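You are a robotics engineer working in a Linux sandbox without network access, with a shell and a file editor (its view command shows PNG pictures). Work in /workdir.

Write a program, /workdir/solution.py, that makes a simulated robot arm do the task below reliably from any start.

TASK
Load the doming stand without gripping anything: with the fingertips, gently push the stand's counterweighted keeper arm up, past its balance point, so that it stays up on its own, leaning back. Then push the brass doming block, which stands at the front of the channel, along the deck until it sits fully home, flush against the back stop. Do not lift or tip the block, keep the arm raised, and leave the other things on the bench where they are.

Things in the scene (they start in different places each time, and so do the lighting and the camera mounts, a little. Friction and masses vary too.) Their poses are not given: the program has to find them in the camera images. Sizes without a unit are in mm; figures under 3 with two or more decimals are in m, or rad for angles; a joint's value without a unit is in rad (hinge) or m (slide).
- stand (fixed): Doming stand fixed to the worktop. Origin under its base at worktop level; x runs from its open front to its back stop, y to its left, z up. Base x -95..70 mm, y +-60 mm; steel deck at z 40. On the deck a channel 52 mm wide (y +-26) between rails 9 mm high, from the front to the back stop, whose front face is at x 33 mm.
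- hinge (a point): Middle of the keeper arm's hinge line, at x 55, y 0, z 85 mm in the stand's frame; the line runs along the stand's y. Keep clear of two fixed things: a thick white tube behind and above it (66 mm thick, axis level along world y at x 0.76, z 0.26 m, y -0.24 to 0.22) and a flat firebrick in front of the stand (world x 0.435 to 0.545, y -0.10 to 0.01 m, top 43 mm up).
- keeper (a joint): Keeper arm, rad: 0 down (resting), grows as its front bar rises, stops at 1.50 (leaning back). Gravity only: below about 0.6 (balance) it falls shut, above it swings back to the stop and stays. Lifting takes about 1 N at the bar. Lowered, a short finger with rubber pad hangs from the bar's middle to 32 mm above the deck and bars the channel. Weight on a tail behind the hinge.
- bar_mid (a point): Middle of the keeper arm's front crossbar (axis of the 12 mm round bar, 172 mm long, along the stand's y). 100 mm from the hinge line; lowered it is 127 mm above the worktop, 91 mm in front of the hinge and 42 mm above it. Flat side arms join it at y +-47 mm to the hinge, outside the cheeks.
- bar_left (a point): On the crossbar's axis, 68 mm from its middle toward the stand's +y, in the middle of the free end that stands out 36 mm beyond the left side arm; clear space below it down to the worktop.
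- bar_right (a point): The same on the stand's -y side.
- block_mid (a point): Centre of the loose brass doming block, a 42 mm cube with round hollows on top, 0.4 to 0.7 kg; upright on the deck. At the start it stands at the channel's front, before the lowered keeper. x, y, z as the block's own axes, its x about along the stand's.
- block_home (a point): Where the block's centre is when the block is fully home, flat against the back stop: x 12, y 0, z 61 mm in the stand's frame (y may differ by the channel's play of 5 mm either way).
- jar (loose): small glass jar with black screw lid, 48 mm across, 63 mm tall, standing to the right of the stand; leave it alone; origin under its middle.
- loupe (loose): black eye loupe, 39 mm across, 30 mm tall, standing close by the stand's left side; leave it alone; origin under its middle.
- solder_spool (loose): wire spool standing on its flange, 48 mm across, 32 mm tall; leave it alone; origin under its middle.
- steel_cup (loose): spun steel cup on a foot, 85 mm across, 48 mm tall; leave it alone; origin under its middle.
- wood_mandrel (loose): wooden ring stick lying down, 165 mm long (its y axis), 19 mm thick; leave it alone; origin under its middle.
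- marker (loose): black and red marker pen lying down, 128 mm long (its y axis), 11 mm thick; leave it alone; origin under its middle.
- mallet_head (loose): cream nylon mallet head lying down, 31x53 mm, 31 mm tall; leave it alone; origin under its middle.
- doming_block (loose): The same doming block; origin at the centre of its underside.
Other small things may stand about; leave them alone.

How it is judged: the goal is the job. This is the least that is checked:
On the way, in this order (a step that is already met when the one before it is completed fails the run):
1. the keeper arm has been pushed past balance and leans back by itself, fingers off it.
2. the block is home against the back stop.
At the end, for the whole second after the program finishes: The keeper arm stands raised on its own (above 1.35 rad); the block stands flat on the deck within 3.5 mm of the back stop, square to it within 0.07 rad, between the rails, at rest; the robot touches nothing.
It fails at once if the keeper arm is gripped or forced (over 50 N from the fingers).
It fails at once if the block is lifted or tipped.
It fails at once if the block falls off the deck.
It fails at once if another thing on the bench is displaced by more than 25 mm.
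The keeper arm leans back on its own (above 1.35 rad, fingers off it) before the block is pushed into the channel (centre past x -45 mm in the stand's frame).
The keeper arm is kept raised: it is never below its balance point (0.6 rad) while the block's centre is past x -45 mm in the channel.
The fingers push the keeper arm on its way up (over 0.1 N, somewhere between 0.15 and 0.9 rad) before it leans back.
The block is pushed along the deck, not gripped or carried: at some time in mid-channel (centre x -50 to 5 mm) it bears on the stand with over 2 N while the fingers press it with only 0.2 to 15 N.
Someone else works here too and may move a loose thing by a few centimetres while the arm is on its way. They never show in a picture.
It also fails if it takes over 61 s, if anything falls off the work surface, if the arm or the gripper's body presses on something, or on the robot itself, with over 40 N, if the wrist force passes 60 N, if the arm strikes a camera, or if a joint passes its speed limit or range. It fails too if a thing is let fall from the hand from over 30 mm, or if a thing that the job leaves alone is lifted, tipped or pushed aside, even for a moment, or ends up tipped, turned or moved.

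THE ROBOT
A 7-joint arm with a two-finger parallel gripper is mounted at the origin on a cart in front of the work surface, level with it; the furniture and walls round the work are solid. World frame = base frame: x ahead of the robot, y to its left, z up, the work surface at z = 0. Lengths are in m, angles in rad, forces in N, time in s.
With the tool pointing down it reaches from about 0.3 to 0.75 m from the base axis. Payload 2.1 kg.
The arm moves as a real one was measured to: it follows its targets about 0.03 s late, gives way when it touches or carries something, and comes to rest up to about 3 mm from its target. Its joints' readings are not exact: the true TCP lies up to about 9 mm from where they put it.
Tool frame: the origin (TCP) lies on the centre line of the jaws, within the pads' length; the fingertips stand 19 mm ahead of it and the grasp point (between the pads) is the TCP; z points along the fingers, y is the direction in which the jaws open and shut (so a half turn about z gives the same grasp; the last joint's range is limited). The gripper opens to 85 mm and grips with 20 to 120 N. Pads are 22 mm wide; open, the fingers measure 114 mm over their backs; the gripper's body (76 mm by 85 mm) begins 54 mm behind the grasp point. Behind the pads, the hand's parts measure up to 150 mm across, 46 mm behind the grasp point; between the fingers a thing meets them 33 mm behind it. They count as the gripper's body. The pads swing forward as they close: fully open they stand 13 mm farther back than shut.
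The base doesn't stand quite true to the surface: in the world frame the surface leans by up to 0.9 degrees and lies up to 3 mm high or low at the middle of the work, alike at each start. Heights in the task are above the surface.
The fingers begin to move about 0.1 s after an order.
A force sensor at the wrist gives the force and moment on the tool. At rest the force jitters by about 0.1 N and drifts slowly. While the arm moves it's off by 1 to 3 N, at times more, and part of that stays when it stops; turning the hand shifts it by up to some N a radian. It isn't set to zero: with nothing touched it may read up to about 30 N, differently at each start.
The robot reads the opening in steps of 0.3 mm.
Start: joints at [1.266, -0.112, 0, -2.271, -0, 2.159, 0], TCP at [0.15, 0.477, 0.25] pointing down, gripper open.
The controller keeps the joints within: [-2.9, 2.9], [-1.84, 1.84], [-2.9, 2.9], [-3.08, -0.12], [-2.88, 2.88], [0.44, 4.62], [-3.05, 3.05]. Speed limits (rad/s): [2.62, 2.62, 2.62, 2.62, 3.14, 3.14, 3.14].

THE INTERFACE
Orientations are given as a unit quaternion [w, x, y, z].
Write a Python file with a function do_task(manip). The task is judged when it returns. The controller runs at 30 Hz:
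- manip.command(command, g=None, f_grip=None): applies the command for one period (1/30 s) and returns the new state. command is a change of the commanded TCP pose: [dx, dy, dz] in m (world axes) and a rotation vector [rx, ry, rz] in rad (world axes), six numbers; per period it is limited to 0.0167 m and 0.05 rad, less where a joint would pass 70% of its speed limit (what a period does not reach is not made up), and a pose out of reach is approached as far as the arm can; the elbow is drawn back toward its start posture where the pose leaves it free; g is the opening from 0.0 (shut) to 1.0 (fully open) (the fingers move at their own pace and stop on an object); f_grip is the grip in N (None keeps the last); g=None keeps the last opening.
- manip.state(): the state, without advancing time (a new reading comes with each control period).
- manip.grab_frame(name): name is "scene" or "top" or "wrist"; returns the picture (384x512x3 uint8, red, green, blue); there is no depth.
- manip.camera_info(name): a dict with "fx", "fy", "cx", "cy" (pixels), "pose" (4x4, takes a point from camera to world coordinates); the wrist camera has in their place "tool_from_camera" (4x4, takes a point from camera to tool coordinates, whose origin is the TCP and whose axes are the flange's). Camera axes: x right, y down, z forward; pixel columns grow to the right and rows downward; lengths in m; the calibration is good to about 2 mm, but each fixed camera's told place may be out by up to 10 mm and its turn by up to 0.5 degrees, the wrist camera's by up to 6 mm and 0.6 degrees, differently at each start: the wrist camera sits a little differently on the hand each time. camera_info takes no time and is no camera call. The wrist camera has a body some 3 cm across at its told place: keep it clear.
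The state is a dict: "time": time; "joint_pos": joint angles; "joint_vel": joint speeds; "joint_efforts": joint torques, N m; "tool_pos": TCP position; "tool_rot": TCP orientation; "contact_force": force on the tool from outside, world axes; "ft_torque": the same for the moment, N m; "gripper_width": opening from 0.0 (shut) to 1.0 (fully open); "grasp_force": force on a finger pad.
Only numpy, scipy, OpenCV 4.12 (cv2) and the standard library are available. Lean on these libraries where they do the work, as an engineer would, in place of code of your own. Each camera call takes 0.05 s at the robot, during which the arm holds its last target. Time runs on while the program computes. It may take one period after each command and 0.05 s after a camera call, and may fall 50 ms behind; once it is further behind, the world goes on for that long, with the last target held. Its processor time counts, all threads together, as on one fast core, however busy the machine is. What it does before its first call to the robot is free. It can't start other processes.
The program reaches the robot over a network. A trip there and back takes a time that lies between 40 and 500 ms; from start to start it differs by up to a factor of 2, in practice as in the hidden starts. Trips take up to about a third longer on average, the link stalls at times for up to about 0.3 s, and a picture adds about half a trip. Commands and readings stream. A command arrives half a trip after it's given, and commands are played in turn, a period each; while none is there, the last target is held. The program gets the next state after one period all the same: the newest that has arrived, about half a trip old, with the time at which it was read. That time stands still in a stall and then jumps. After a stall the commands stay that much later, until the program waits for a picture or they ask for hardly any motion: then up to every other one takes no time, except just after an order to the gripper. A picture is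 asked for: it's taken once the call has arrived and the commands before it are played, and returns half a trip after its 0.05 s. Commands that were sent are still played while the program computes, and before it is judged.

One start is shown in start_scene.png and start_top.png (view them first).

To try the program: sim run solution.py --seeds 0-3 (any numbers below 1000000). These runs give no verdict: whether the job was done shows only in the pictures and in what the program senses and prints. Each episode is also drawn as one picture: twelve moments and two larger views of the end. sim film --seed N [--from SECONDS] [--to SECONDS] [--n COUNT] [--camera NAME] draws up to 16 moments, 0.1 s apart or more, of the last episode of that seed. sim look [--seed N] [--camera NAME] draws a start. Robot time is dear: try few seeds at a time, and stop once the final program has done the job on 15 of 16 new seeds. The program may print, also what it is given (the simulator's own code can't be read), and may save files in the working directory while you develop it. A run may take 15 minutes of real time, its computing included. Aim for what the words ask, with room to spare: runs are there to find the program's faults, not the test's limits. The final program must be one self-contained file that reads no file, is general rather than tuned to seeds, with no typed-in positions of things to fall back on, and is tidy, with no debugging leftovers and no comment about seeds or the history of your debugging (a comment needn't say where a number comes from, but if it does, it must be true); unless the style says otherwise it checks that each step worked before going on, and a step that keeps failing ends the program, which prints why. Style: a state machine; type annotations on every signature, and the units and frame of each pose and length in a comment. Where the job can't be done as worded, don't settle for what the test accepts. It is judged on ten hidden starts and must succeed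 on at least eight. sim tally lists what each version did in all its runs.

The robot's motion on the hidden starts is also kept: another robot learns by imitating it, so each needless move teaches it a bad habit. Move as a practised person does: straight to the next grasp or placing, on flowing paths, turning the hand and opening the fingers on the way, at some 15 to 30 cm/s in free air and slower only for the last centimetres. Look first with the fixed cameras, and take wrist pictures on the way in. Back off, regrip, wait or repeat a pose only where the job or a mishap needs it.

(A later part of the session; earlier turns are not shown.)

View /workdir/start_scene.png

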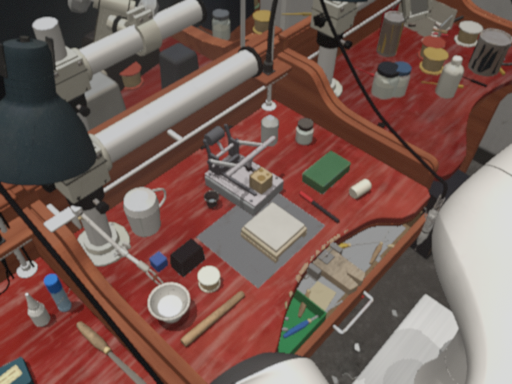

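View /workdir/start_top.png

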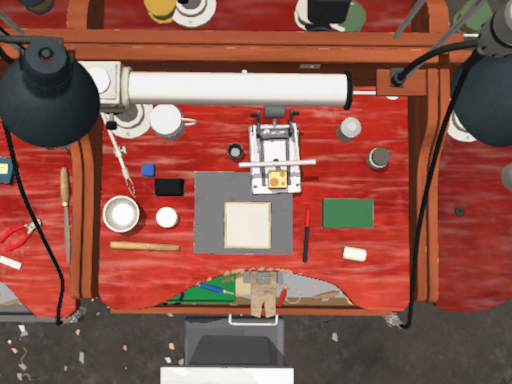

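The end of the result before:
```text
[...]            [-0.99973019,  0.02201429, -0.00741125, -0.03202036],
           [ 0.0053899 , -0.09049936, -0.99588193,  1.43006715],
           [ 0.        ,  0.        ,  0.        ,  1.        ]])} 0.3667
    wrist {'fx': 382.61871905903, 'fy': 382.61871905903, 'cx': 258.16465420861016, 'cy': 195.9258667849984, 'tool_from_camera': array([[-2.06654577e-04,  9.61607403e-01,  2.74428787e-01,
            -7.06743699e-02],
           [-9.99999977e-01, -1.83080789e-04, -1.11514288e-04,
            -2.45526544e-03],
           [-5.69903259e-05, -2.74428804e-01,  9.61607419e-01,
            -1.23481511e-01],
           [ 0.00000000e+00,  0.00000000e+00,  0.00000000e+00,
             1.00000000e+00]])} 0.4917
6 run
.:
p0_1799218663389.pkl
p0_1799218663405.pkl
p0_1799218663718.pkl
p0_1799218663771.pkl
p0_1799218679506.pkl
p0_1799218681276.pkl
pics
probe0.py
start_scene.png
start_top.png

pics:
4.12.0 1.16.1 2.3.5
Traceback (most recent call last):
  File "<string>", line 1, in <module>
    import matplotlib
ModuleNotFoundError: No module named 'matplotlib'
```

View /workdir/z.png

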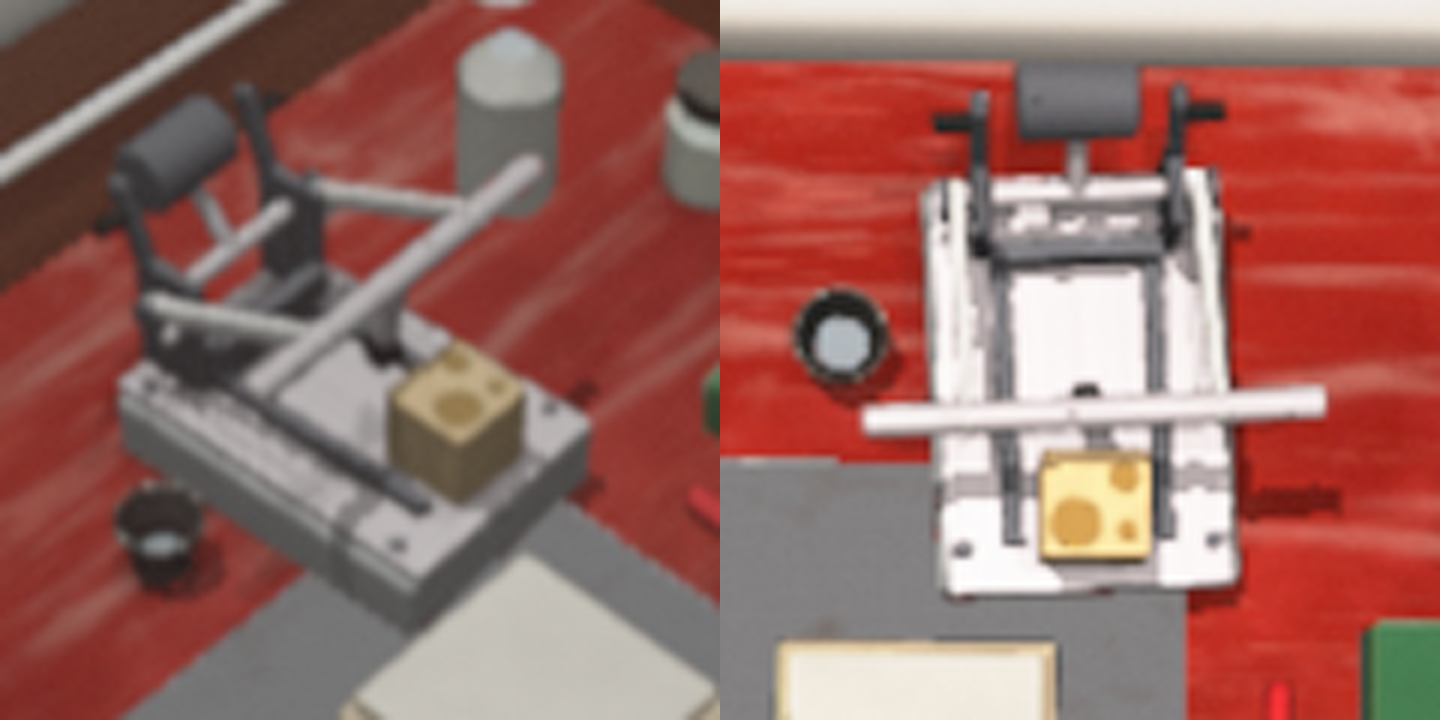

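```bash
cd /workdir; mkdir -p d; mv p0_*.pkl d/; python3 -c "
import cv2,numpy as np,pickle,glob
D=[pickle.load(open(f,'rb')) for f in sorted(glob.glob('d/p0_*'))]
r=lambda x:cv2.resize(x[...,::-1],None,fx=3,fy=3,interpolation=cv2.INTER_CUBIC)
t=[r(d['top'][70:240,180:360]) for d in D]
cv2.imwrite('z.png',np.vstack([np.hstack(t[:3]),np.hstack(t[3:])]))
t=[r(d['scene'][90:260,160:340]) for d in D]
cv2.imwrite('z2.png',np.vstack([np.hstack(t[:3]),np.hstack(t[3:])]))
cv2.imwrite('z3.png',np.hstack([d['wrist'][...,::-1] for d in D[:2]]))
"; ls pics
```

View /workdir/z.png

View /workdir/z2.png

View /workdir/z3.png

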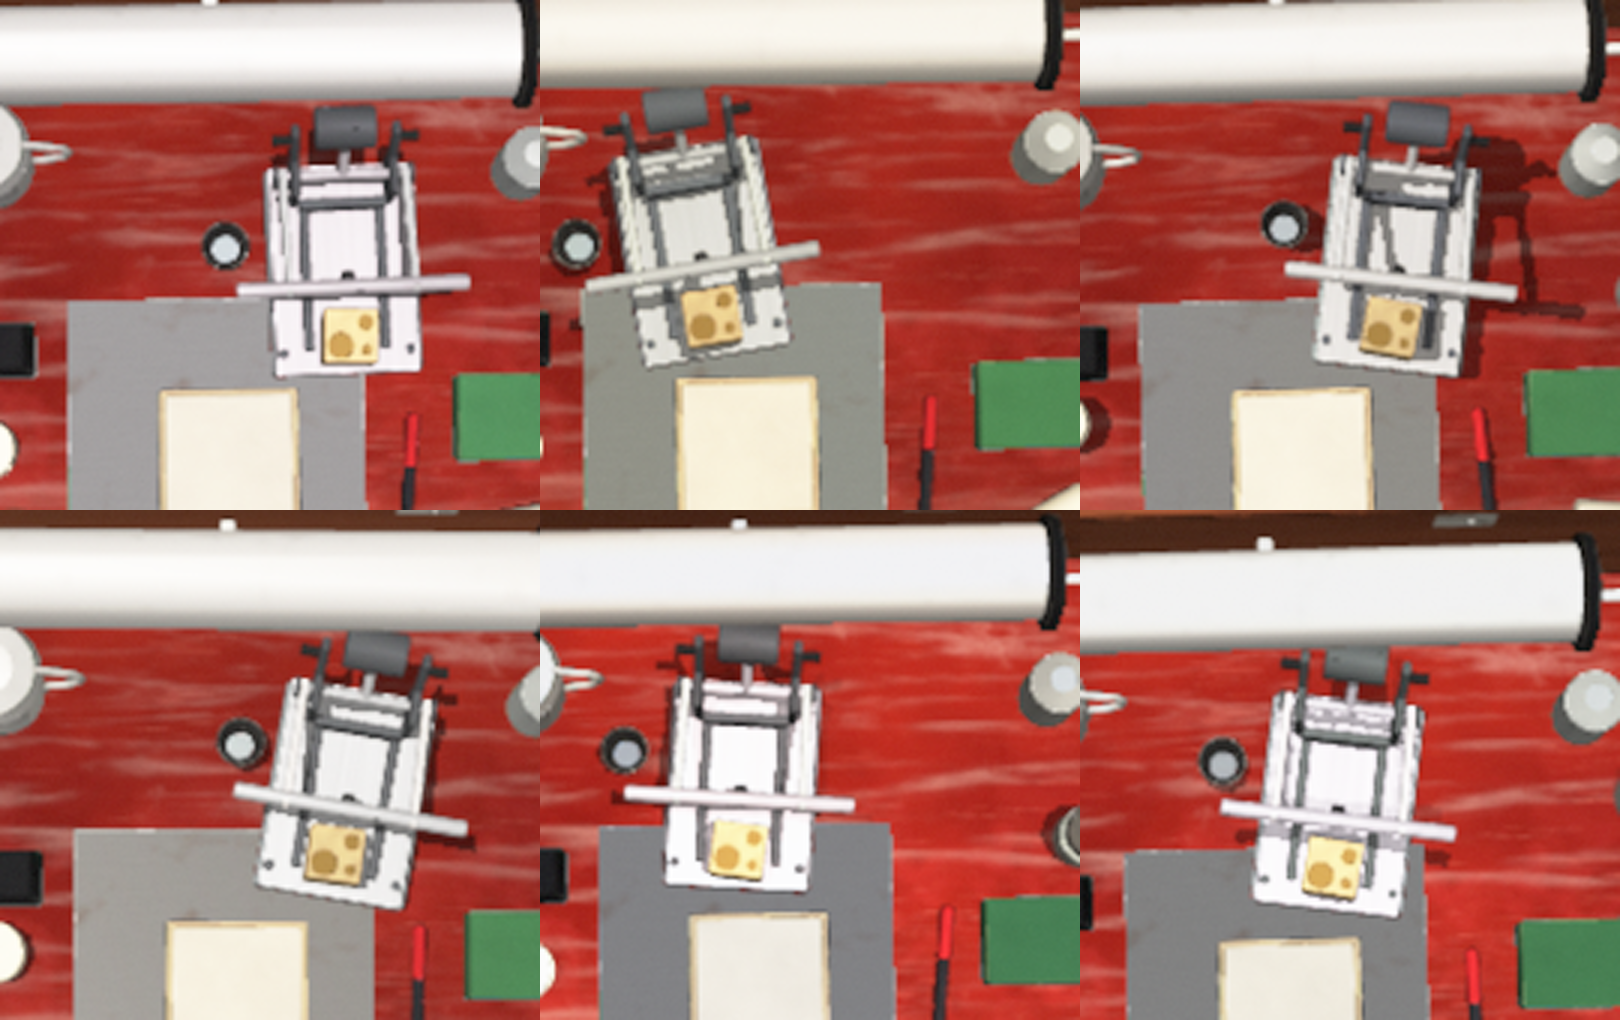

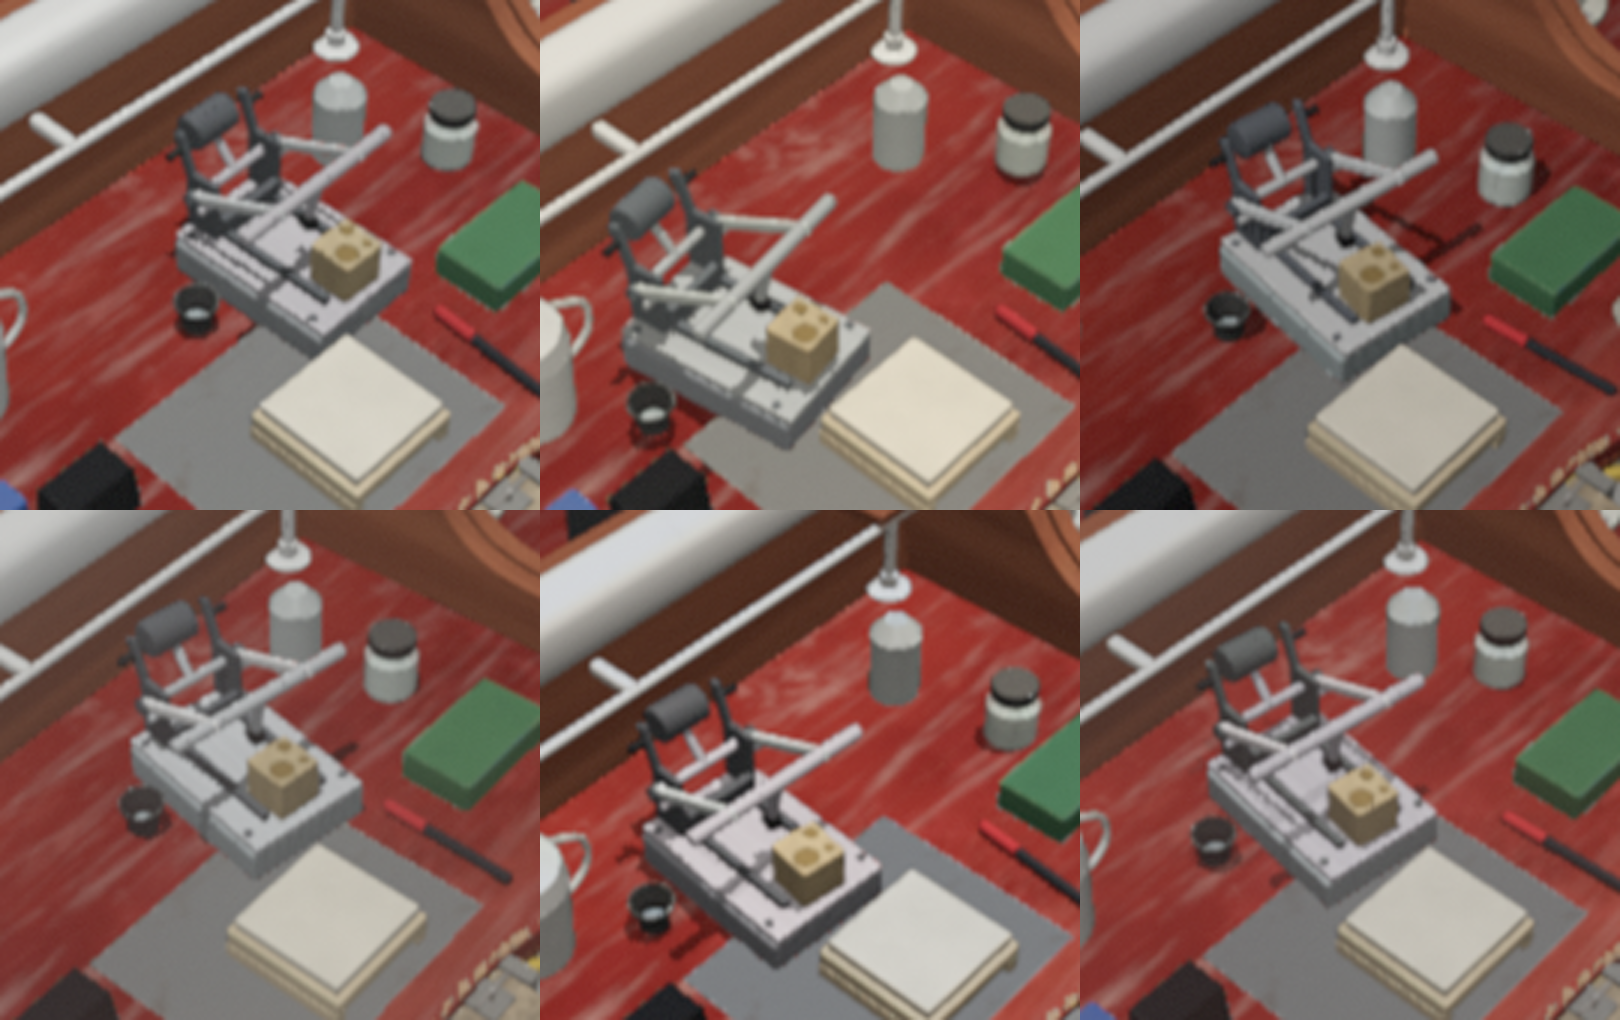

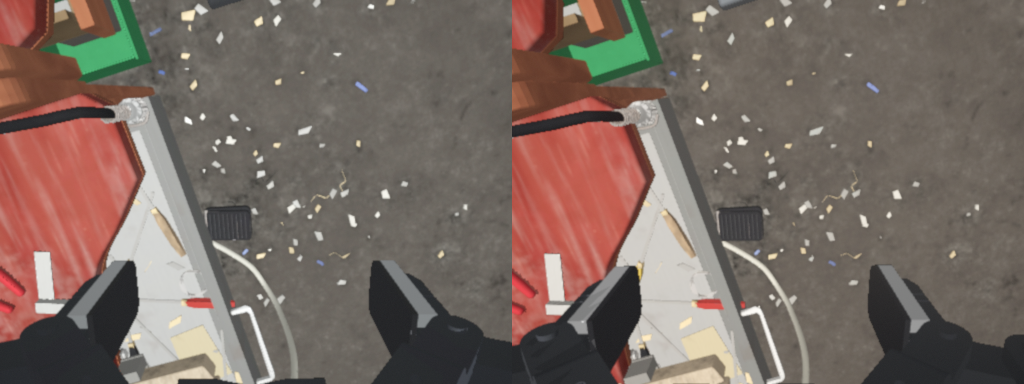

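```bash
cd /workdir; cat > u.py <<'E'
import cv2,numpy as np,pickle,glob
from scipy.spatial.transform import Rotation as R
D=[pickle.load(open(f,'rb')) for f in sorted(glob.glob('d/p0_*'))]
def ray(i,uv,T=None):
    T=i['pose'] if T is None else T
    d=T[:3,:3]@np.array([(uv[0]-i['cx'])/i['fx'],(uv[1]-i['cy'])/i['fy'],1]);return T[:3,3],d
def onz(i,uv,z,T=None):
    o,d=ray(i,uv,T);return o+d*(z-o[2])/d[2]
def proj(i,P,T=None):
    T=i['pose'] if T is None else T
    c=(np.atleast_2d(P)-T[:3,3])@T[:3,:3];return np.c_[c[:,0]/c[:,2]*i['fx']+i['cx'],c[:,1]/c[:,2]*i['fy']+i['cy']]
E
python3 -c "
from u import *
d=D[0]
cv2.imwrite('z.png',np.hstack([cv2.resize(d[n][...,::-1],None,fx=2,fy=2) for n in ('top','scene')]))
for d in D:
  h=cv2.cvtColor(d['top'],cv2.COLOR_RGB2HSV)
  m=cv2.inRange(h,(15,70,130),(35,220,255))
  n,l,st,c=cv2.connectedComponentsWithStats(cv2.morphologyEx(m,cv2.MORPH_OPEN,np.ones((5,5))))
  print([(st[k,4],onz(d['top_i'],c[k],.082).round(3)) for k in range(1,n) if st[k,4]>150])
"
```

View /workdir/z.png

```text
[(np.int32(381), array([0.999, 0.16 , 0.082])), (np.int32(912), array([ 0.323, -0.085,  0.082]))]
[(np.int32(168), array([0.981, 0.179, 0.082])), (np.int32(337), array([ 0.582, -0.007,  0.082])), (np.int32(226), array([0.564, 0.388, 0.082])), (np.int32(323), array([0.435, 0.222, 0.082])), (np.int32(1250), array([ 0.326, -0.055,  0.082])), (np.int32(199), array([ 0.318, -0.235,  0.082])), (np.int32(176), array([ 0.316, -0.178,  0.082]))]
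[(np.int32(464), array([1.013, 0.171, 0.082])), (np.int32(319), array([ 0.595, -0.113,  0.082])), (np.int32(289), array([0.434, 0.222, 0.082])), (np.int32(1142), array([ 0.336, -0.065,  0.082])), (np.int32(174), array([ 0.325, -0.189,  0.082]))]
[(np.int32(516), array([1.011, 0.165, 0.082])), (np.int32(331), array([ 0.598, -0.117,  0.082])), (np.int32(174), array([0.582, 0.38 , 0.082])), (np.int32(383), array([0.44 , 0.195, 0.082])), (np.int32(1180), array([ 0.334, -0.064,  0.082])), (np.int32(182), array([ 0.324, -0.187,  0.082])), (np.int32(155), array([ 0.323, -0.249,  0.082]))]
[(np.int32(614), array([1.006, 0.164, 0.082])), (np.int32(268), array([0.432, 0.22 , 0.082])), (np.int32(229), array([ 0.352, -0.031,  0.082]))]
[(np.int32(770), array([1.003, 0.166, 0.082])), (np.int32(218), array([0.568, 0.377, 0.082])), (np.int32(380), array([0.425, 0.199, 0.082])), (np.int32(1043), array([ 0.324, -0.065,  0.082])), (np.int32(163), array([ 0.314, -0.184,  0.082]))]
```

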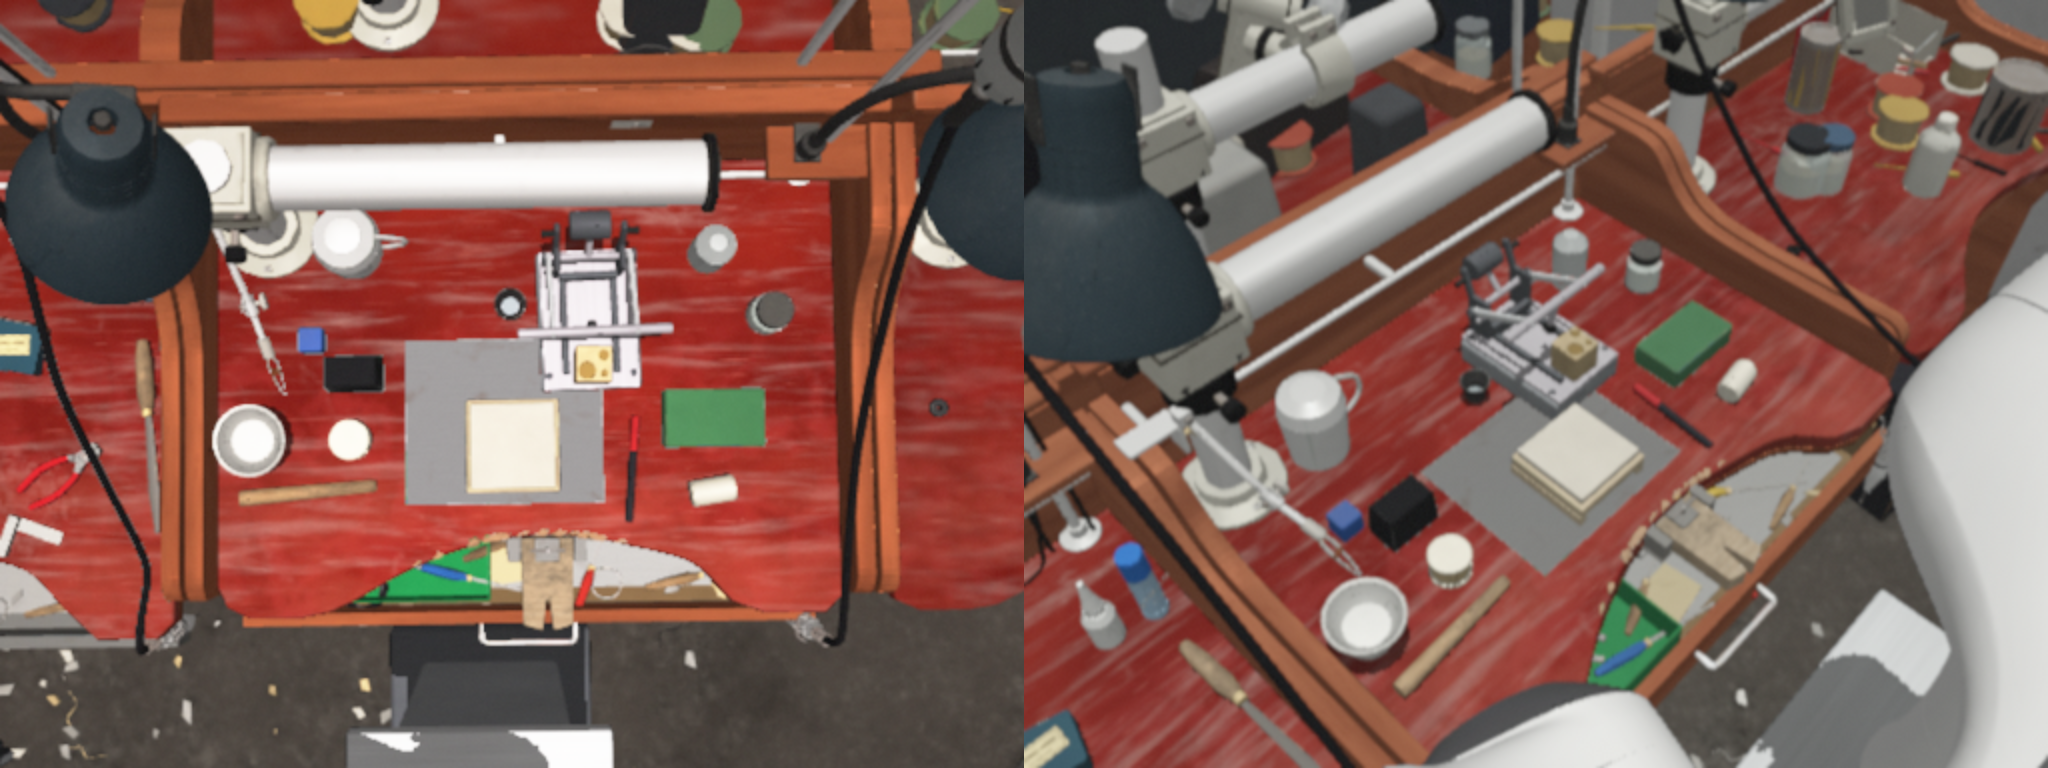

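```bash
cd /workdir; python3 -c "
from u import *
d=D[0];t=d['top_i'];s=d['scene_i']
o,a=ray(s,(3,186));_,b=ray(s,(190,380));n=np.cross(a,b)
for uv in [(71,320),(72,285),(55,250),(35,210),(18,150)]:
  p,v=ray(t,uv);print(uv,(p+v*((o-p)@n)/(v@n)).round(3))
def tri(u1,u2):
  p,v=ray(t,u1);q,w=ray(s,u2);x=np.linalg.lstsq(np.c_[v,-w],q-p,rcond=None)[0];return (p+v*x[0]).round(3),(q+w*x[1]).round(3)
print('lamp top',tri((51,59),(27,33)))
print('lamp rim',[onz(t,(55,151),z).round(3) for z in (.4,.45,.5)])
print('bar ends',tri((260,166),(239,174)),tri((336,164),(289,135)))
print('block',tri((297,182),(275,174)))
print('torch tip',tri((142,196),(167,285)))
"
```

```text
(71, 320) [0.281 0.354 0.131]
(72, 285) [0.356 0.353 0.128]
(55, 250) [0.435 0.368 0.198]
(35, 210) [0.516 0.384 0.272]
(18, 150) [0.628 0.396 0.329]
lamp top (array([0.737, 0.262, 0.545]), array([0.741, 0.268, 0.548]))
lamp rim [array([0.615, 0.303, 0.4  ]), array([0.608, 0.287, 0.45 ]), array([0.601, 0.27 , 0.5  ])]
bar ends (array([ 0.617, -0.064,  0.101]), array([ 0.627, -0.055,  0.102])) (array([ 0.617, -0.234,  0.117]), array([ 0.624, -0.229,  0.117]))
block (array([ 0.582, -0.15 ,  0.064]), array([ 0.591, -0.143,  0.064]))
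torch tip (array([0.557, 0.221, 0.012]), array([0.564, 0.227, 0.014]))
```

```bash
cd /workdir; cat > probe1.py <<'E'
import numpy as np, cv2, pickle, time
from scipy.spatial.transform import Rotation as R
def coarse(img,i):
    T=i['pose'];K=np.array([[i['fx'],0,i['cx']],[0,i['fy'],i['cy']],[0,0,1]])
    P=K@np.linalg.inv(T)[:3];s=.0025;x0,y0=.35,-.4
    H=P@np.array([[s,0,x0],[0,s,y0],[0,0,.045],[0,0,1]])
    w=cv2.warpPerspective(img,H,(200,320),flags=cv2.WARP_INVERSE_MAP|cv2.INTER_LINEAR)
    t=np.full((240,240,3),(170,50,45),np.uint8)
    for (a,b,c,d),col in [((-95,-60,70,60),(225,225,225)),((-75,26,33,32),(90,90,95)),((-75,-32,33,-26),(90,90,95)),((33,-36,43,36),(90,90,95)),((-90,-21,-48,21),(230,200,130)),((-32,-90,-20,90),(225,225,225))]:
        cv2.rectangle(t,(a+120,b+120),(c+120,d+120),col,-1)
    t=cv2.resize(t,(96,96),interpolation=cv2.INTER_AREA);best=(-1,)
    for yaw in np.arange(-.5,.51,.05):
        tt=cv2.warpAffine(t,cv2.getRotationMatrix2D((47.5,47.5),-np.degrees(yaw),1),(96,96),borderMode=cv2.BORDER_REPLICATE)[10:-10,6:-14]
        _,v,_,l=cv2.minMaxLoc(cv2.matchTemplate(w,tt,cv2.TM_CCOEFF_NORMED))
        if v>best[0]:best=(v,x0+(l[0]+41.5)*s,y0+(l[1]+37.5)*s,yaw)
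    return best
def do_task(m):
    s=m.state();rec=[]
    def snap(n):
        im=m.grab_frame(n);rec.append((n,im,m.camera_info(n),m.state()));return im
    im=snap('top');snap('scene');snap('wrist')
    v,x,y,yaw=coarse(im,m.camera_info('top'));print(v,x,y,yaw)
    Rs=R.from_euler('z',yaw);o=np.array([x,y,0])
    cur=[s['tool_pos'].copy(),R.from_quat(s['tool_rot'],scalar_first=True)];log=[]
    def go(p,t,T):
        p=o+Rs.apply(p);r=Rs*R.from_euler('y',-t)*R.from_euler('x',np.pi)
        dp=p-cur[0];dr=(r*cur[1].inv()).as_rotvec();n=int(T*30);u=np.linspace(0,1,n+1);u=u*u*(3-2*u)
        for d in np.diff(u):log.append(m.command(np.r_[dp*d,dr*d],g=0.))
        for _ in range(8):log.append(m.command(np.zeros(6)))
        cur[:]=p,r;st=log[-1];print(p.round(4),(st['tool_pos']-p).round(4),(R.from_quat(st['tool_rot'],scalar_first=True)*r.inv()).as_rotvec().round(4),st['joint_pos'].round(2),st['contact_force'].round(1))
        snap('wrist')
    go([-.12,.07,.21],.3,2.8)
    go([-.10,.07,.17],.5,.7)
    go([-.085,.07,.14],.6,.6);snap('scene');snap('top')
    go([-.12,0,.12],.5,.7)
    go([-.06,0,.19],.1,1.)
    pickle.dump((rec,log,(x,y,yaw)),open('d/p1_%.3f.pkl'%y,'wb'))
E
python3 -c "
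from u import *
from probe1 import coarse
import time
for d in D:
  t=time.time();print(np.round(coarse(d['top'],d['top_i']),3),time.time()-t)
"
```

```text
[ 0.744  0.649 -0.146  0.05 ] 1.1057946681976318
[0.694 0.649 0.004 0.15 ] 1.187553882598877
[ 0.76   0.661 -0.124 -0.15 ] 1.1103794574737549
[ 0.764  0.661 -0.131 -0.15 ] 1.1996541023254395
[ 0.776  0.659 -0.036 -0.1  ] 1.1394233703613281
[ 0.819  0.651 -0.086 -0.15 ] 1.1819138526916504
```

```bash
cd /workdir; sim run probe1.py --seeds 0-2; ls d pics; python3 -c "
from u import *
rows=[]
for f in sorted(glob.glob('d/p1_*')):
  rec,log,p=pickle.load(open(f,'rb'))
  rows.append(np.hstack([r[1][...,::-1] for r in rec[3:] if r[0]=='wrist'][:4]))
cv2.imwrite('z.png',np.vstack(rows))"
```

View /workdir/z.png

```text
seed 0: ran (10.25 s, 0.23 s of it while the program computed)
  peaks (forces smoothed over 0.04 s; joint_speed as a share of its limit): {'wrist_N': 1.59, 'joint_speed': 0.64}
  printed:
    0.7636075615882874 0.66125 -0.13125000000000003 -0.15000000000000008
    [ 0.5531 -0.0441  0.21  ] [-0.0005  0.0013  0.0003] [-0.0018 -0.0001 -0.0001] [ 0.29 -0.05 -0.36 -2.42 -0.09  2.67  0.15] [  7.4  13.5 -23.2]
    [ 0.5728 -0.0471  0.17  ] [0.0002 0.0012 0.0001] [ 0.     -0.0038  0.0014] [ 0.18  0.07 -0.28 -2.53 -0.18  3.1   0.23] [  7.4  13.  -22.4]
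    [ 0.5877 -0.0493  0.14  ] [0.0007 0.0005 0.0005] [-0.0005 -0.0039 -0.0003] [ 0.28  0.21 -0.4  -2.53 -0.23  3.34  0.3 ] [  7.4  12.7 -22.2]
    [ 0.5426 -0.1133  0.12  ] [ 0.001   0.0017 -0.0001] [ 0.0014 -0.0034  0.0009] [-0.48  0.17  0.2  -2.59 -0.34  3.26  0.2 ] [  7.8  13.7 -23.2]
    [ 0.6019 -0.1223  0.19  ] [-0.0003  0.0009 -0.0001] [-0.0019  0.0013 -0.0005] [-0.54  0.24  0.35 -2.03 -0.11  2.36  0.03] [  7.4  13.1 -23. ]
seed 1: ran (10.21 s, 0.25 s of it while the program computed)
  peaks (forces smoothed over 0.04 s; joint_speed as a share of its limit): {'wrist_N': 1.46, 'joint_speed': 0.77}
  printed:
    0.6940669417381287 0.6487499999999999 0.0037499999999999756 0.1499999999999999
    [0.5196 0.055  0.21  ] [-0.0008  0.0014  0.0006] [-0.0008 -0.0006 -0.0003] [ 0.44 -0.15 -0.34 -2.53 -0.08  2.69  0.01] [  1.6 -12.5  -6.4]
    [0.5394 0.058  0.17  ] [-0.0001  0.0015 -0.0002] [ 0.0004 -0.0018 -0.0003] [ 0.41 -0.01 -0.27 -2.63  0.18  3.12 -0.2 ] [  1.8 -12.7  -5.7]
    [0.5542 0.0603 0.14  ] [-0.002  -0.0002  0.0103] [-0.0028  0.0272  0.0028] [ 0.11  0.12  0.19 -2.49  1.24  3.24 -1.12] [  1.3 -12.7  -6.1]
    [ 0.5301 -0.0142  0.12  ] [-0.0023  0.0001  0.0104] [-0.0037  0.0265  0.0028] [ 0.02  0.07  0.07 -2.58  0.95  3.12 -1.  ] [  1.3 -12.7  -5.7]
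    [ 0.5894 -0.0052  0.19  ] [-0.0044 -0.0002  0.009 ] [0.0005 0.0204 0.0032] [ 0.08  0.15 -0.09 -2.11  0.04  2.34 -0.2 ] [  1.8 -13.1  -6.5]
seed 2: ran (10.22 s, 0.27 s of it while the program computed)
  peaks (forces smoothed over 0.04 s; joint_speed as a share of its limit): {'wrist_N': 1.75, 'joint_speed': 0.69}
  printed:
    0.7598263621330261 0.66125 -0.12375000000000003 -0.15000000000000008
    [ 0.5531 -0.0366  0.21  ] [-0.0005  0.0013  0.0003] [-0.0017 -0.0002 -0.0005] [ 0.29 -0.05 -0.35 -2.42 -0.1   2.67  0.17] [ -0.8  -5.  -19.6]
    [ 0.5728 -0.0396  0.17  ] [-0.0003  0.0011 -0.0021] [-0.0003 -0.0008  0.001 ] [ 0.2   0.07 -0.29 -2.53 -0.23  3.1   0.29] [  0.   -5.1 -20.1]
    [ 0.5877 -0.0418  0.14  ] [0.0007 0.0006 0.0007] [-0.0003 -0.0041 -0.0001] [ 0.37  0.22 -0.49 -2.53 -0.32  3.34  0.41] [ -0.8  -5.3 -19.5]
    [ 0.5426 -0.1058  0.12  ] [ 0.001   0.0017 -0.    ] [ 0.0014 -0.0033  0.0008] [-0.42  0.16  0.14 -2.59 -0.39  3.26  0.26] [ -0.7  -4.3 -19.7]
    [ 0.6019 -0.1148  0.19  ] [-0.0002  0.0008 -0.0004] [-0.0015  0.002  -0.0005] [-0.51  0.24  0.34 -2.04 -0.11  2.36  0.04] [ -0.7  -5.2 -20.3]
seed 0 drawn, picture: /workdir/pics/film_9_0.png
seed 1 drawn, picture: /workdir/pics/film_9_1.png
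seed 2 drawn, picture: /workdir/pics/film_9_2.png
3 run
d:
p0_1799218663389.pkl
p0_1799218663405.pkl
p0_1799218663718.pkl
p0_1799218663771.pkl
p0_1799218679506.pkl
p0_1799218681276.pkl
p1_-0.124.pkl
p1_-0.131.pkl
p1_0.004.pkl

pics:
film_9_0.png
film_9_1.png
film_9_2.png
```

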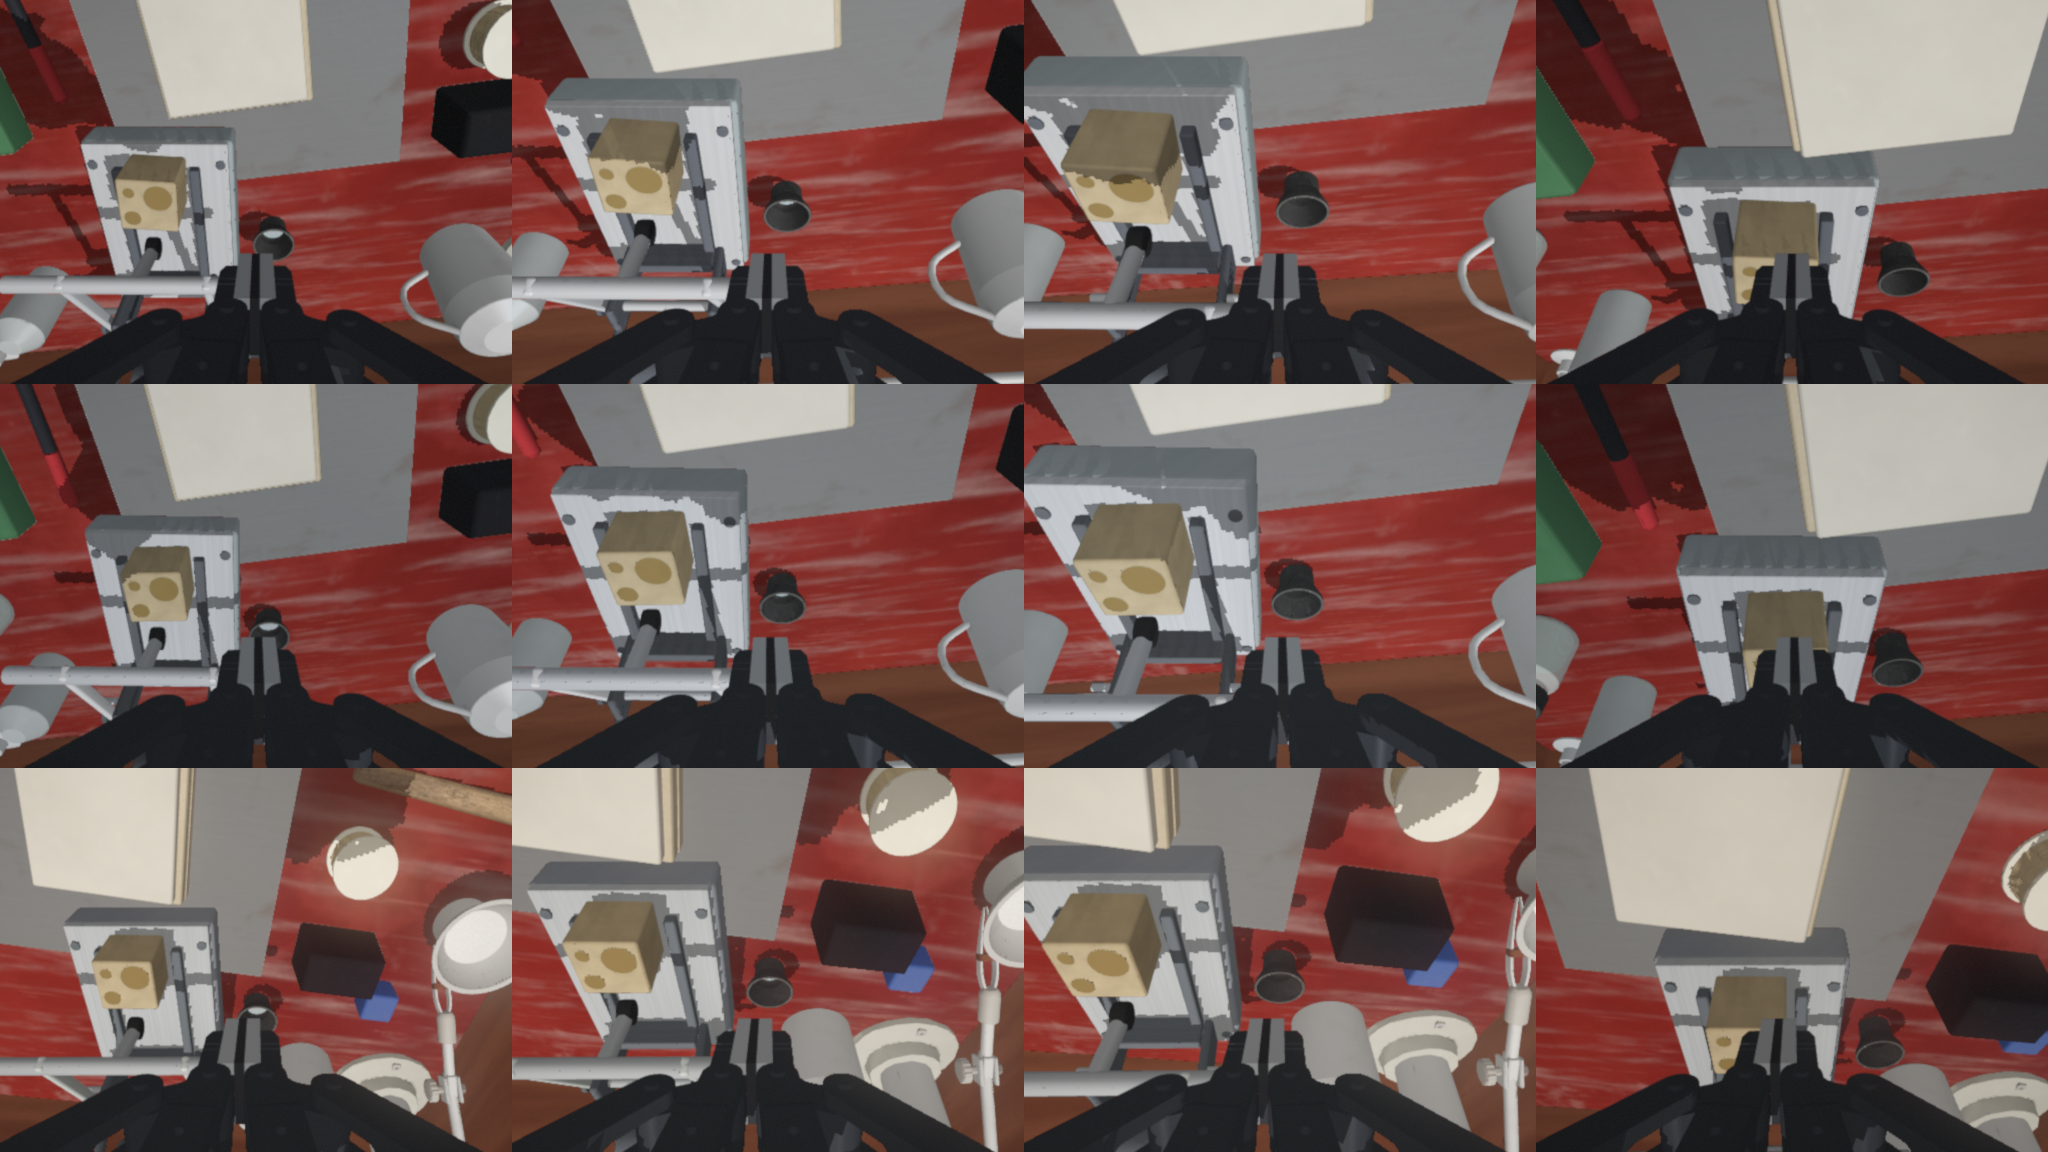

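```bash
cd /workdir; cat > kin.py <<'E'
import numpy as np
from scipy.spatial.transform import Rotation as R
A=[0,0,0,.0825,-.0825,0,.088];Dd=[.333,0,.316,0,.384,0,0];AL=np.array([0,-1,1,1,-1,1,1])*np.pi/2
def fk(q,L=.107):
    T=np.eye(4);Z=[];O=[]
    for a,d,al,t in zip(A,Dd,AL,q):
        M=np.eye(4);M[:3,:3]=(R.from_euler('x',al)*R.from_euler('z',t)).as_matrix();M[:3,3]=[a,-np.sin(al)*d,np.cos(al)*d];T=T@M;Z.append(T[:3,2]);O.append(T[:3,3])
    p=T[:3,3]+L*T[:3,2]
    return p,T[:3,:3],np.array([np.r_[np.cross(z,p-o),z] for z,o in zip(Z,O)]).T
q0=np.array([1.266,-.112,0,-2.271,0,2.159,0]);L=fk(q0,0)[0][2]-.25
def ik(p,r,q=None):
    q=np.array([0,.2,0,-2.3,0,2.7,0.]) if q is None else q.copy()
    for _ in range(100):
        pp,rr,J=fk(q,L);e=np.r_[p-pp,(r*R.from_matrix(rr).inv()).as_rotvec()]
        q+=.5*J.T@np.linalg.solve(J@J.T+1e-5*np.eye(6),e)
    return q,np.linalg.svd(J)[1][-1]
E
python3 -c "
from kin import *
import pickle
print(L,fk(q0,L)[0])
for x,z in [(.52,.22),(.53,.07),(.55,.07),(.63,.07),(.58,.115),(.66,.175)]:
  print(x,z,end=': ')
  for t in (0,.1,.2,.3,.4,.5,.6):
    q,s=ik(np.array([x,0,z]),R.from_euler('y',-t)*R.from_euler('x',np.pi));print('t%.1f q2 %.2f q6 %.2f s %.3f|'%(t,q[1],q[5],s),end=' ')
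  print()
rec,log,p=pickle.load(open('d/p1_0.004.pkl','rb'))
for s in log[::4]: print(round(s['time'],2),s['joint_pos'].round(2),s['contact_force'].round(1),round(s['gripper_width'],3),s['grasp_force'])
"
```

View /workdir/pics/film_9_1.png

```text
0.26180664540820076 [0.15002127 0.47686447 0.25      ]
0.52 0.22: t0.0 q2 -0.02 q6 2.23 s 0.209| t0.1 q2 -0.08 q6 2.37 s 0.217| t0.2 q2 -0.13 q6 2.51 s 0.222| t0.3 q2 -0.17 q6 2.66 s 0.226| t0.4 q2 -0.19 q6 2.81 s 0.181| t0.5 q2 -0.21 q6 2.98 s 0.128| t0.6 q2 -0.20 q6 3.15 s 0.080| 
0.53 0.07: t0.0 q2 0.28 q6 2.58 s 0.215| t0.1 q2 0.25 q6 2.74 s 0.222| t0.2 q2 0.23 q6 2.90 s 0.170| t0.3 q2 0.23 q6 3.07 s 0.113| t0.4 q2 0.24 q6 3.25 s 0.086| t0.5 q2 0.27 q6 3.43 s 0.105| t0.6 q2 0.32 q6 3.61 s 0.139| 
0.55 0.07: t0.0 q2 0.33 q6 2.55 s 0.209| t0.1 q2 0.30 q6 2.71 s 0.217| t0.2 q2 0.27 q6 2.87 s 0.186| t0.3 q2 0.27 q6 3.04 s 0.130| t0.4 q2 0.28 q6 3.22 s 0.098| t0.5 q2 0.30 q6 3.39 s 0.108| t0.6 q2 0.35 q6 3.58 s 0.137| 
0.63 0.07: t0.0 q2 0.52 q6 2.43 s 0.181| t0.1 q2 0.47 q6 2.59 s 0.192| t0.2 q2 0.44 q6 2.75 s 0.202| t0.3 q2 0.43 q6 2.92 s 0.195| t0.4 q2 0.43 q6 3.09 s 0.153| t0.5 q2 0.44 q6 3.26 s 0.133| t0.6 q2 0.47 q6 3.44 s 0.140| 
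0.58 0.115: t0.0 q2 0.31 q6 2.41 s 0.199| t0.1 q2 0.27 q6 2.57 s 0.208| t0.2 q2 0.23 q6 2.73 s 0.216| t0.3 q2 0.22 q6 2.89 s 0.162| t0.4 q2 0.21 q6 3.06 s 0.105| t0.5 q2 0.22 q6 3.24 s 0.075| t0.6 q2 0.25 q6 3.42 s 0.091| 
0.66 0.175: t0.0 q2 0.44 q6 2.17 s 0.162| t0.1 q2 0.37 q6 2.33 s 0.176| t0.2 q2 0.33 q6 2.49 s 0.187| t0.3 q2 0.29 q6 2.66 s 0.197| t0.4 q2 0.26 q6 2.82 s 0.185| t0.5 q2 0.25 q6 2.99 s 0.130| t0.6 q2 0.26 q6 3.16 s 0.089| 
0.7 [ 1.27 -0.11  0.   -2.27 -0.    2.16 -0.  ] [  2.1 -12.8  -5.9] 0.999 0.0
0.83 [ 1.27 -0.11 -0.   -2.27 -0.    2.16  0.  ] [  1.5 -12.5  -5.8] 0.995 0.0
0.97 [ 1.26 -0.12 -0.01 -2.28 -0.    2.16  0.01] [  2.  -11.8  -6.1] 0.791 0.0
1.1 [ 1.25 -0.14 -0.02 -2.31 -0.01  2.18  0.01] [  0.8 -12.5  -6.1] 0.559 0.0
1.23 [ 1.23 -0.18 -0.03 -2.36 -0.02  2.19  0.02] [  1.5 -12.3  -6. ] 0.315 0.0
1.36 [ 1.2  -0.21 -0.04 -2.4  -0.03  2.21  0.04] [  2.1 -12.1  -5.3] 0.083 0.0
1.47 [ 1.18 -0.24 -0.06 -2.44 -0.04  2.23  0.05] [  2.3 -11.3  -7.1] 0.0 0.0
1.63 [ 1.13 -0.3  -0.09 -2.5  -0.07  2.26  0.07] [  0.6 -11.3  -6.9] 0.0 0.0
1.77 [ 1.08 -0.33 -0.11 -2.55 -0.09  2.29  0.08] [  0.1 -11.5  -5.6] 0.0 0.0
1.89 [ 1.02 -0.37 -0.14 -2.59 -0.12  2.32  0.09] [  1.2 -12.8  -4.4] 0.0 0.0
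2.03 [ 0.95 -0.39 -0.17 -2.63 -0.15  2.36  0.1 ] [  1.3 -11.8  -6. ] 0.0 0.0
2.16 [ 0.89 -0.41 -0.2  -2.65 -0.17  2.39  0.1 ] [  2.9 -11.5  -7. ] 0.0 0.0
2.28 [ 0.83 -0.41 -0.22 -2.67 -0.19  2.43  0.1 ] [  3.4 -12.1  -4.7] 0.0 0.0
2.42 [ 0.76 -0.4  -0.26 -2.67 -0.2   2.47  0.1 ] [  1.4 -13.7  -5.7] 0.0 0.0
2.56 [ 0.7  -0.38 -0.28 -2.67 -0.21  2.51  0.1 ] [  1.6 -11.6  -7.6] 0.0 0.0
2.69 [ 0.64 -0.34 -0.31 -2.66 -0.21  2.55  0.09] [  1.8 -13.6  -5.1] 0.0 0.0
2.83 [ 0.6  -0.3  -0.34 -2.63 -0.2   2.59  0.08] [  2.  -13.1  -5.5] 0.0 0.0
2.97 [ 0.56 -0.26 -0.35 -2.61 -0.18  2.62  0.07] [  0.6 -12.9  -5.9] 0.0 0.0
3.1 [ 0.53 -0.22 -0.37 -2.58 -0.15  2.65  0.05] [  1.7 -13.4  -6.4] 0.0 0.0
3.23 [ 0.5  -0.19 -0.37 -2.56 -0.13  2.67  0.04] [  2.4 -12.8  -7.2] 0.0 0.0
3.35 [ 0.48 -0.17 -0.37 -2.54 -0.11  2.68  0.03] [  0.9 -13.9  -6.5] 0.0 0.0
3.5 [ 0.47 -0.15 -0.37 -2.53 -0.09  2.68  0.01] [  1.8 -13.1  -6.6] 0.0 0.0
3.62 [ 0.45 -0.15 -0.35 -2.53 -0.08  2.69  0.01] [  1.9 -13.   -6.6] 0.0 0.0
3.93 [ 0.42 -0.15 -0.33 -2.53 -0.07  2.69  0.  ] [  1.4 -12.8  -6.1] 0.0 0.0
4.06 [ 0.42 -0.15 -0.32 -2.53 -0.07  2.69  0.  ] [  2.  -12.4  -5.6] 0.0 0.0
4.2 [ 0.4  -0.13 -0.31 -2.55 -0.06  2.76 -0.01] [  1.6 -13.4  -4.9] 0.0 0.0
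4.33 [ 0.4  -0.1  -0.3  -2.59 -0.04  2.88 -0.02] [  1.6 -13.1  -6. ] 0.0 0.0
4.45 [ 0.4  -0.06 -0.29 -2.61  0.01  3.   -0.06] [  1.2 -12.9  -5.6] 0.0 0.0
4.6 [ 0.41 -0.02 -0.29 -2.63  0.11  3.1  -0.14] [  2.  -13.4  -6.3] 0.0 0.0
4.72 [ 0.42 -0.01 -0.28 -2.63  0.18  3.12 -0.19] [  1.7 -13.1  -6.4] 0.0 0.0
4.86 [ 0.41 -0.01 -0.27 -2.63  0.18  3.12 -0.2 ] [  1.8 -12.7  -5.7] 0.0 0.0
5.17 [ 0.39 -0.01 -0.26 -2.63  0.19  3.12 -0.2 ] [  1.7 -12.7  -5.9] 0.0 0.0
5.28 [ 0.39 -0.   -0.24 -2.63  0.29  3.14 -0.28] [  1.4 -13.5  -5.4] 0.0 0.0
5.43 [ 0.36  0.04 -0.14 -2.61  0.63  3.2  -0.57] [  1.5 -13.1  -7.5] 0.0 0.0
5.57 [ 0.26  0.08  0.01 -2.56  0.92  3.22 -0.82] [  2.9 -12.2  -5.5] 0.0 0.0
5.7 [ 0.14  0.11  0.16 -2.51  1.2   3.24 -1.09] [  0.7 -13.3  -6.8] 0.0 0.0
5.83 [ 0.11  0.12  0.18 -2.49  1.24  3.24 -1.13] [  1.6 -13.6  -5.9] 0.0 0.0
6.42 [ 0.1   0.12  0.2  -2.49  1.23  3.24 -1.12] [  1.2 -12.9  -6.2] 0.0 0.0
6.55 [ 0.1   0.12  0.2  -2.5   1.22  3.24 -1.11] [  1.8 -10.6  -5.3] 0.0 0.0
6.68 [ 0.09  0.1   0.17 -2.52  1.15  3.22 -1.07] [  0.4 -13.2  -6.2] 0.0 0.0
6.82 [ 0.07  0.09  0.12 -2.55  1.07  3.18 -1.04] [  1.3 -13.2  -8.2] 0.0 0.0
6.95 [ 0.05  0.08  0.09 -2.57  1.    3.14 -1.02] [  0.1 -12.5  -5.6] 0.0 0.0
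7.08 [ 0.03  0.08  0.07 -2.58  0.96  3.12 -1.01] [  1.3 -13.7  -5.9] 0.0 0.0
7.21 [ 0.02  0.08  0.07 -2.58  0.95  3.12 -1.  ] [  1.4 -13.6  -6.2] 0.0 0.0
7.48 [ 0.02  0.07  0.07 -2.58  0.95  3.12 -1.  ] [  1.4 -13.   -5.9] 0.0 0.0
7.63 [ 0.02  0.07  0.07 -2.58  0.9   3.11 -0.96] [  0.2 -13.1  -7. ] 0.0 0.0
7.76 [ 0.05  0.06  0.   -2.58  0.64  3.07 -0.73] [  2.2 -14.1  -5.1] 0.0 0.0
7.9 [ 0.08  0.04 -0.07 -2.56  0.34  2.97 -0.48] [ -0.  -12.9  -6.6] 0.0 0.0
8.03 [ 0.08  0.04 -0.1  -2.46  0.17  2.8  -0.32] [  0.5 -11.8  -6.1] 0.0 0.0
8.17 [ 0.08  0.06 -0.1  -2.35  0.1   2.63 -0.26] [  2.1 -13.4  -5.7] 0.0 0.0
8.28 [ 0.08  0.09 -0.1  -2.25  0.07  2.5  -0.22] [  1.1 -12.3  -5.2] 0.0 0.0
8.43 [ 0.08  0.13 -0.1  -2.15  0.05  2.38 -0.2 ] [  2.7 -12.6  -5.6] 0.0 0.0
8.57 [ 0.08  0.15 -0.1  -2.11  0.04  2.34 -0.2 ] [  2.4 -12.7  -5.6] 0.0 0.0
8.69 [ 0.08  0.15 -0.09 -2.11  0.04  2.34 -0.2 ] [  1.5 -13.1  -6.6] 0.0 0.0
```

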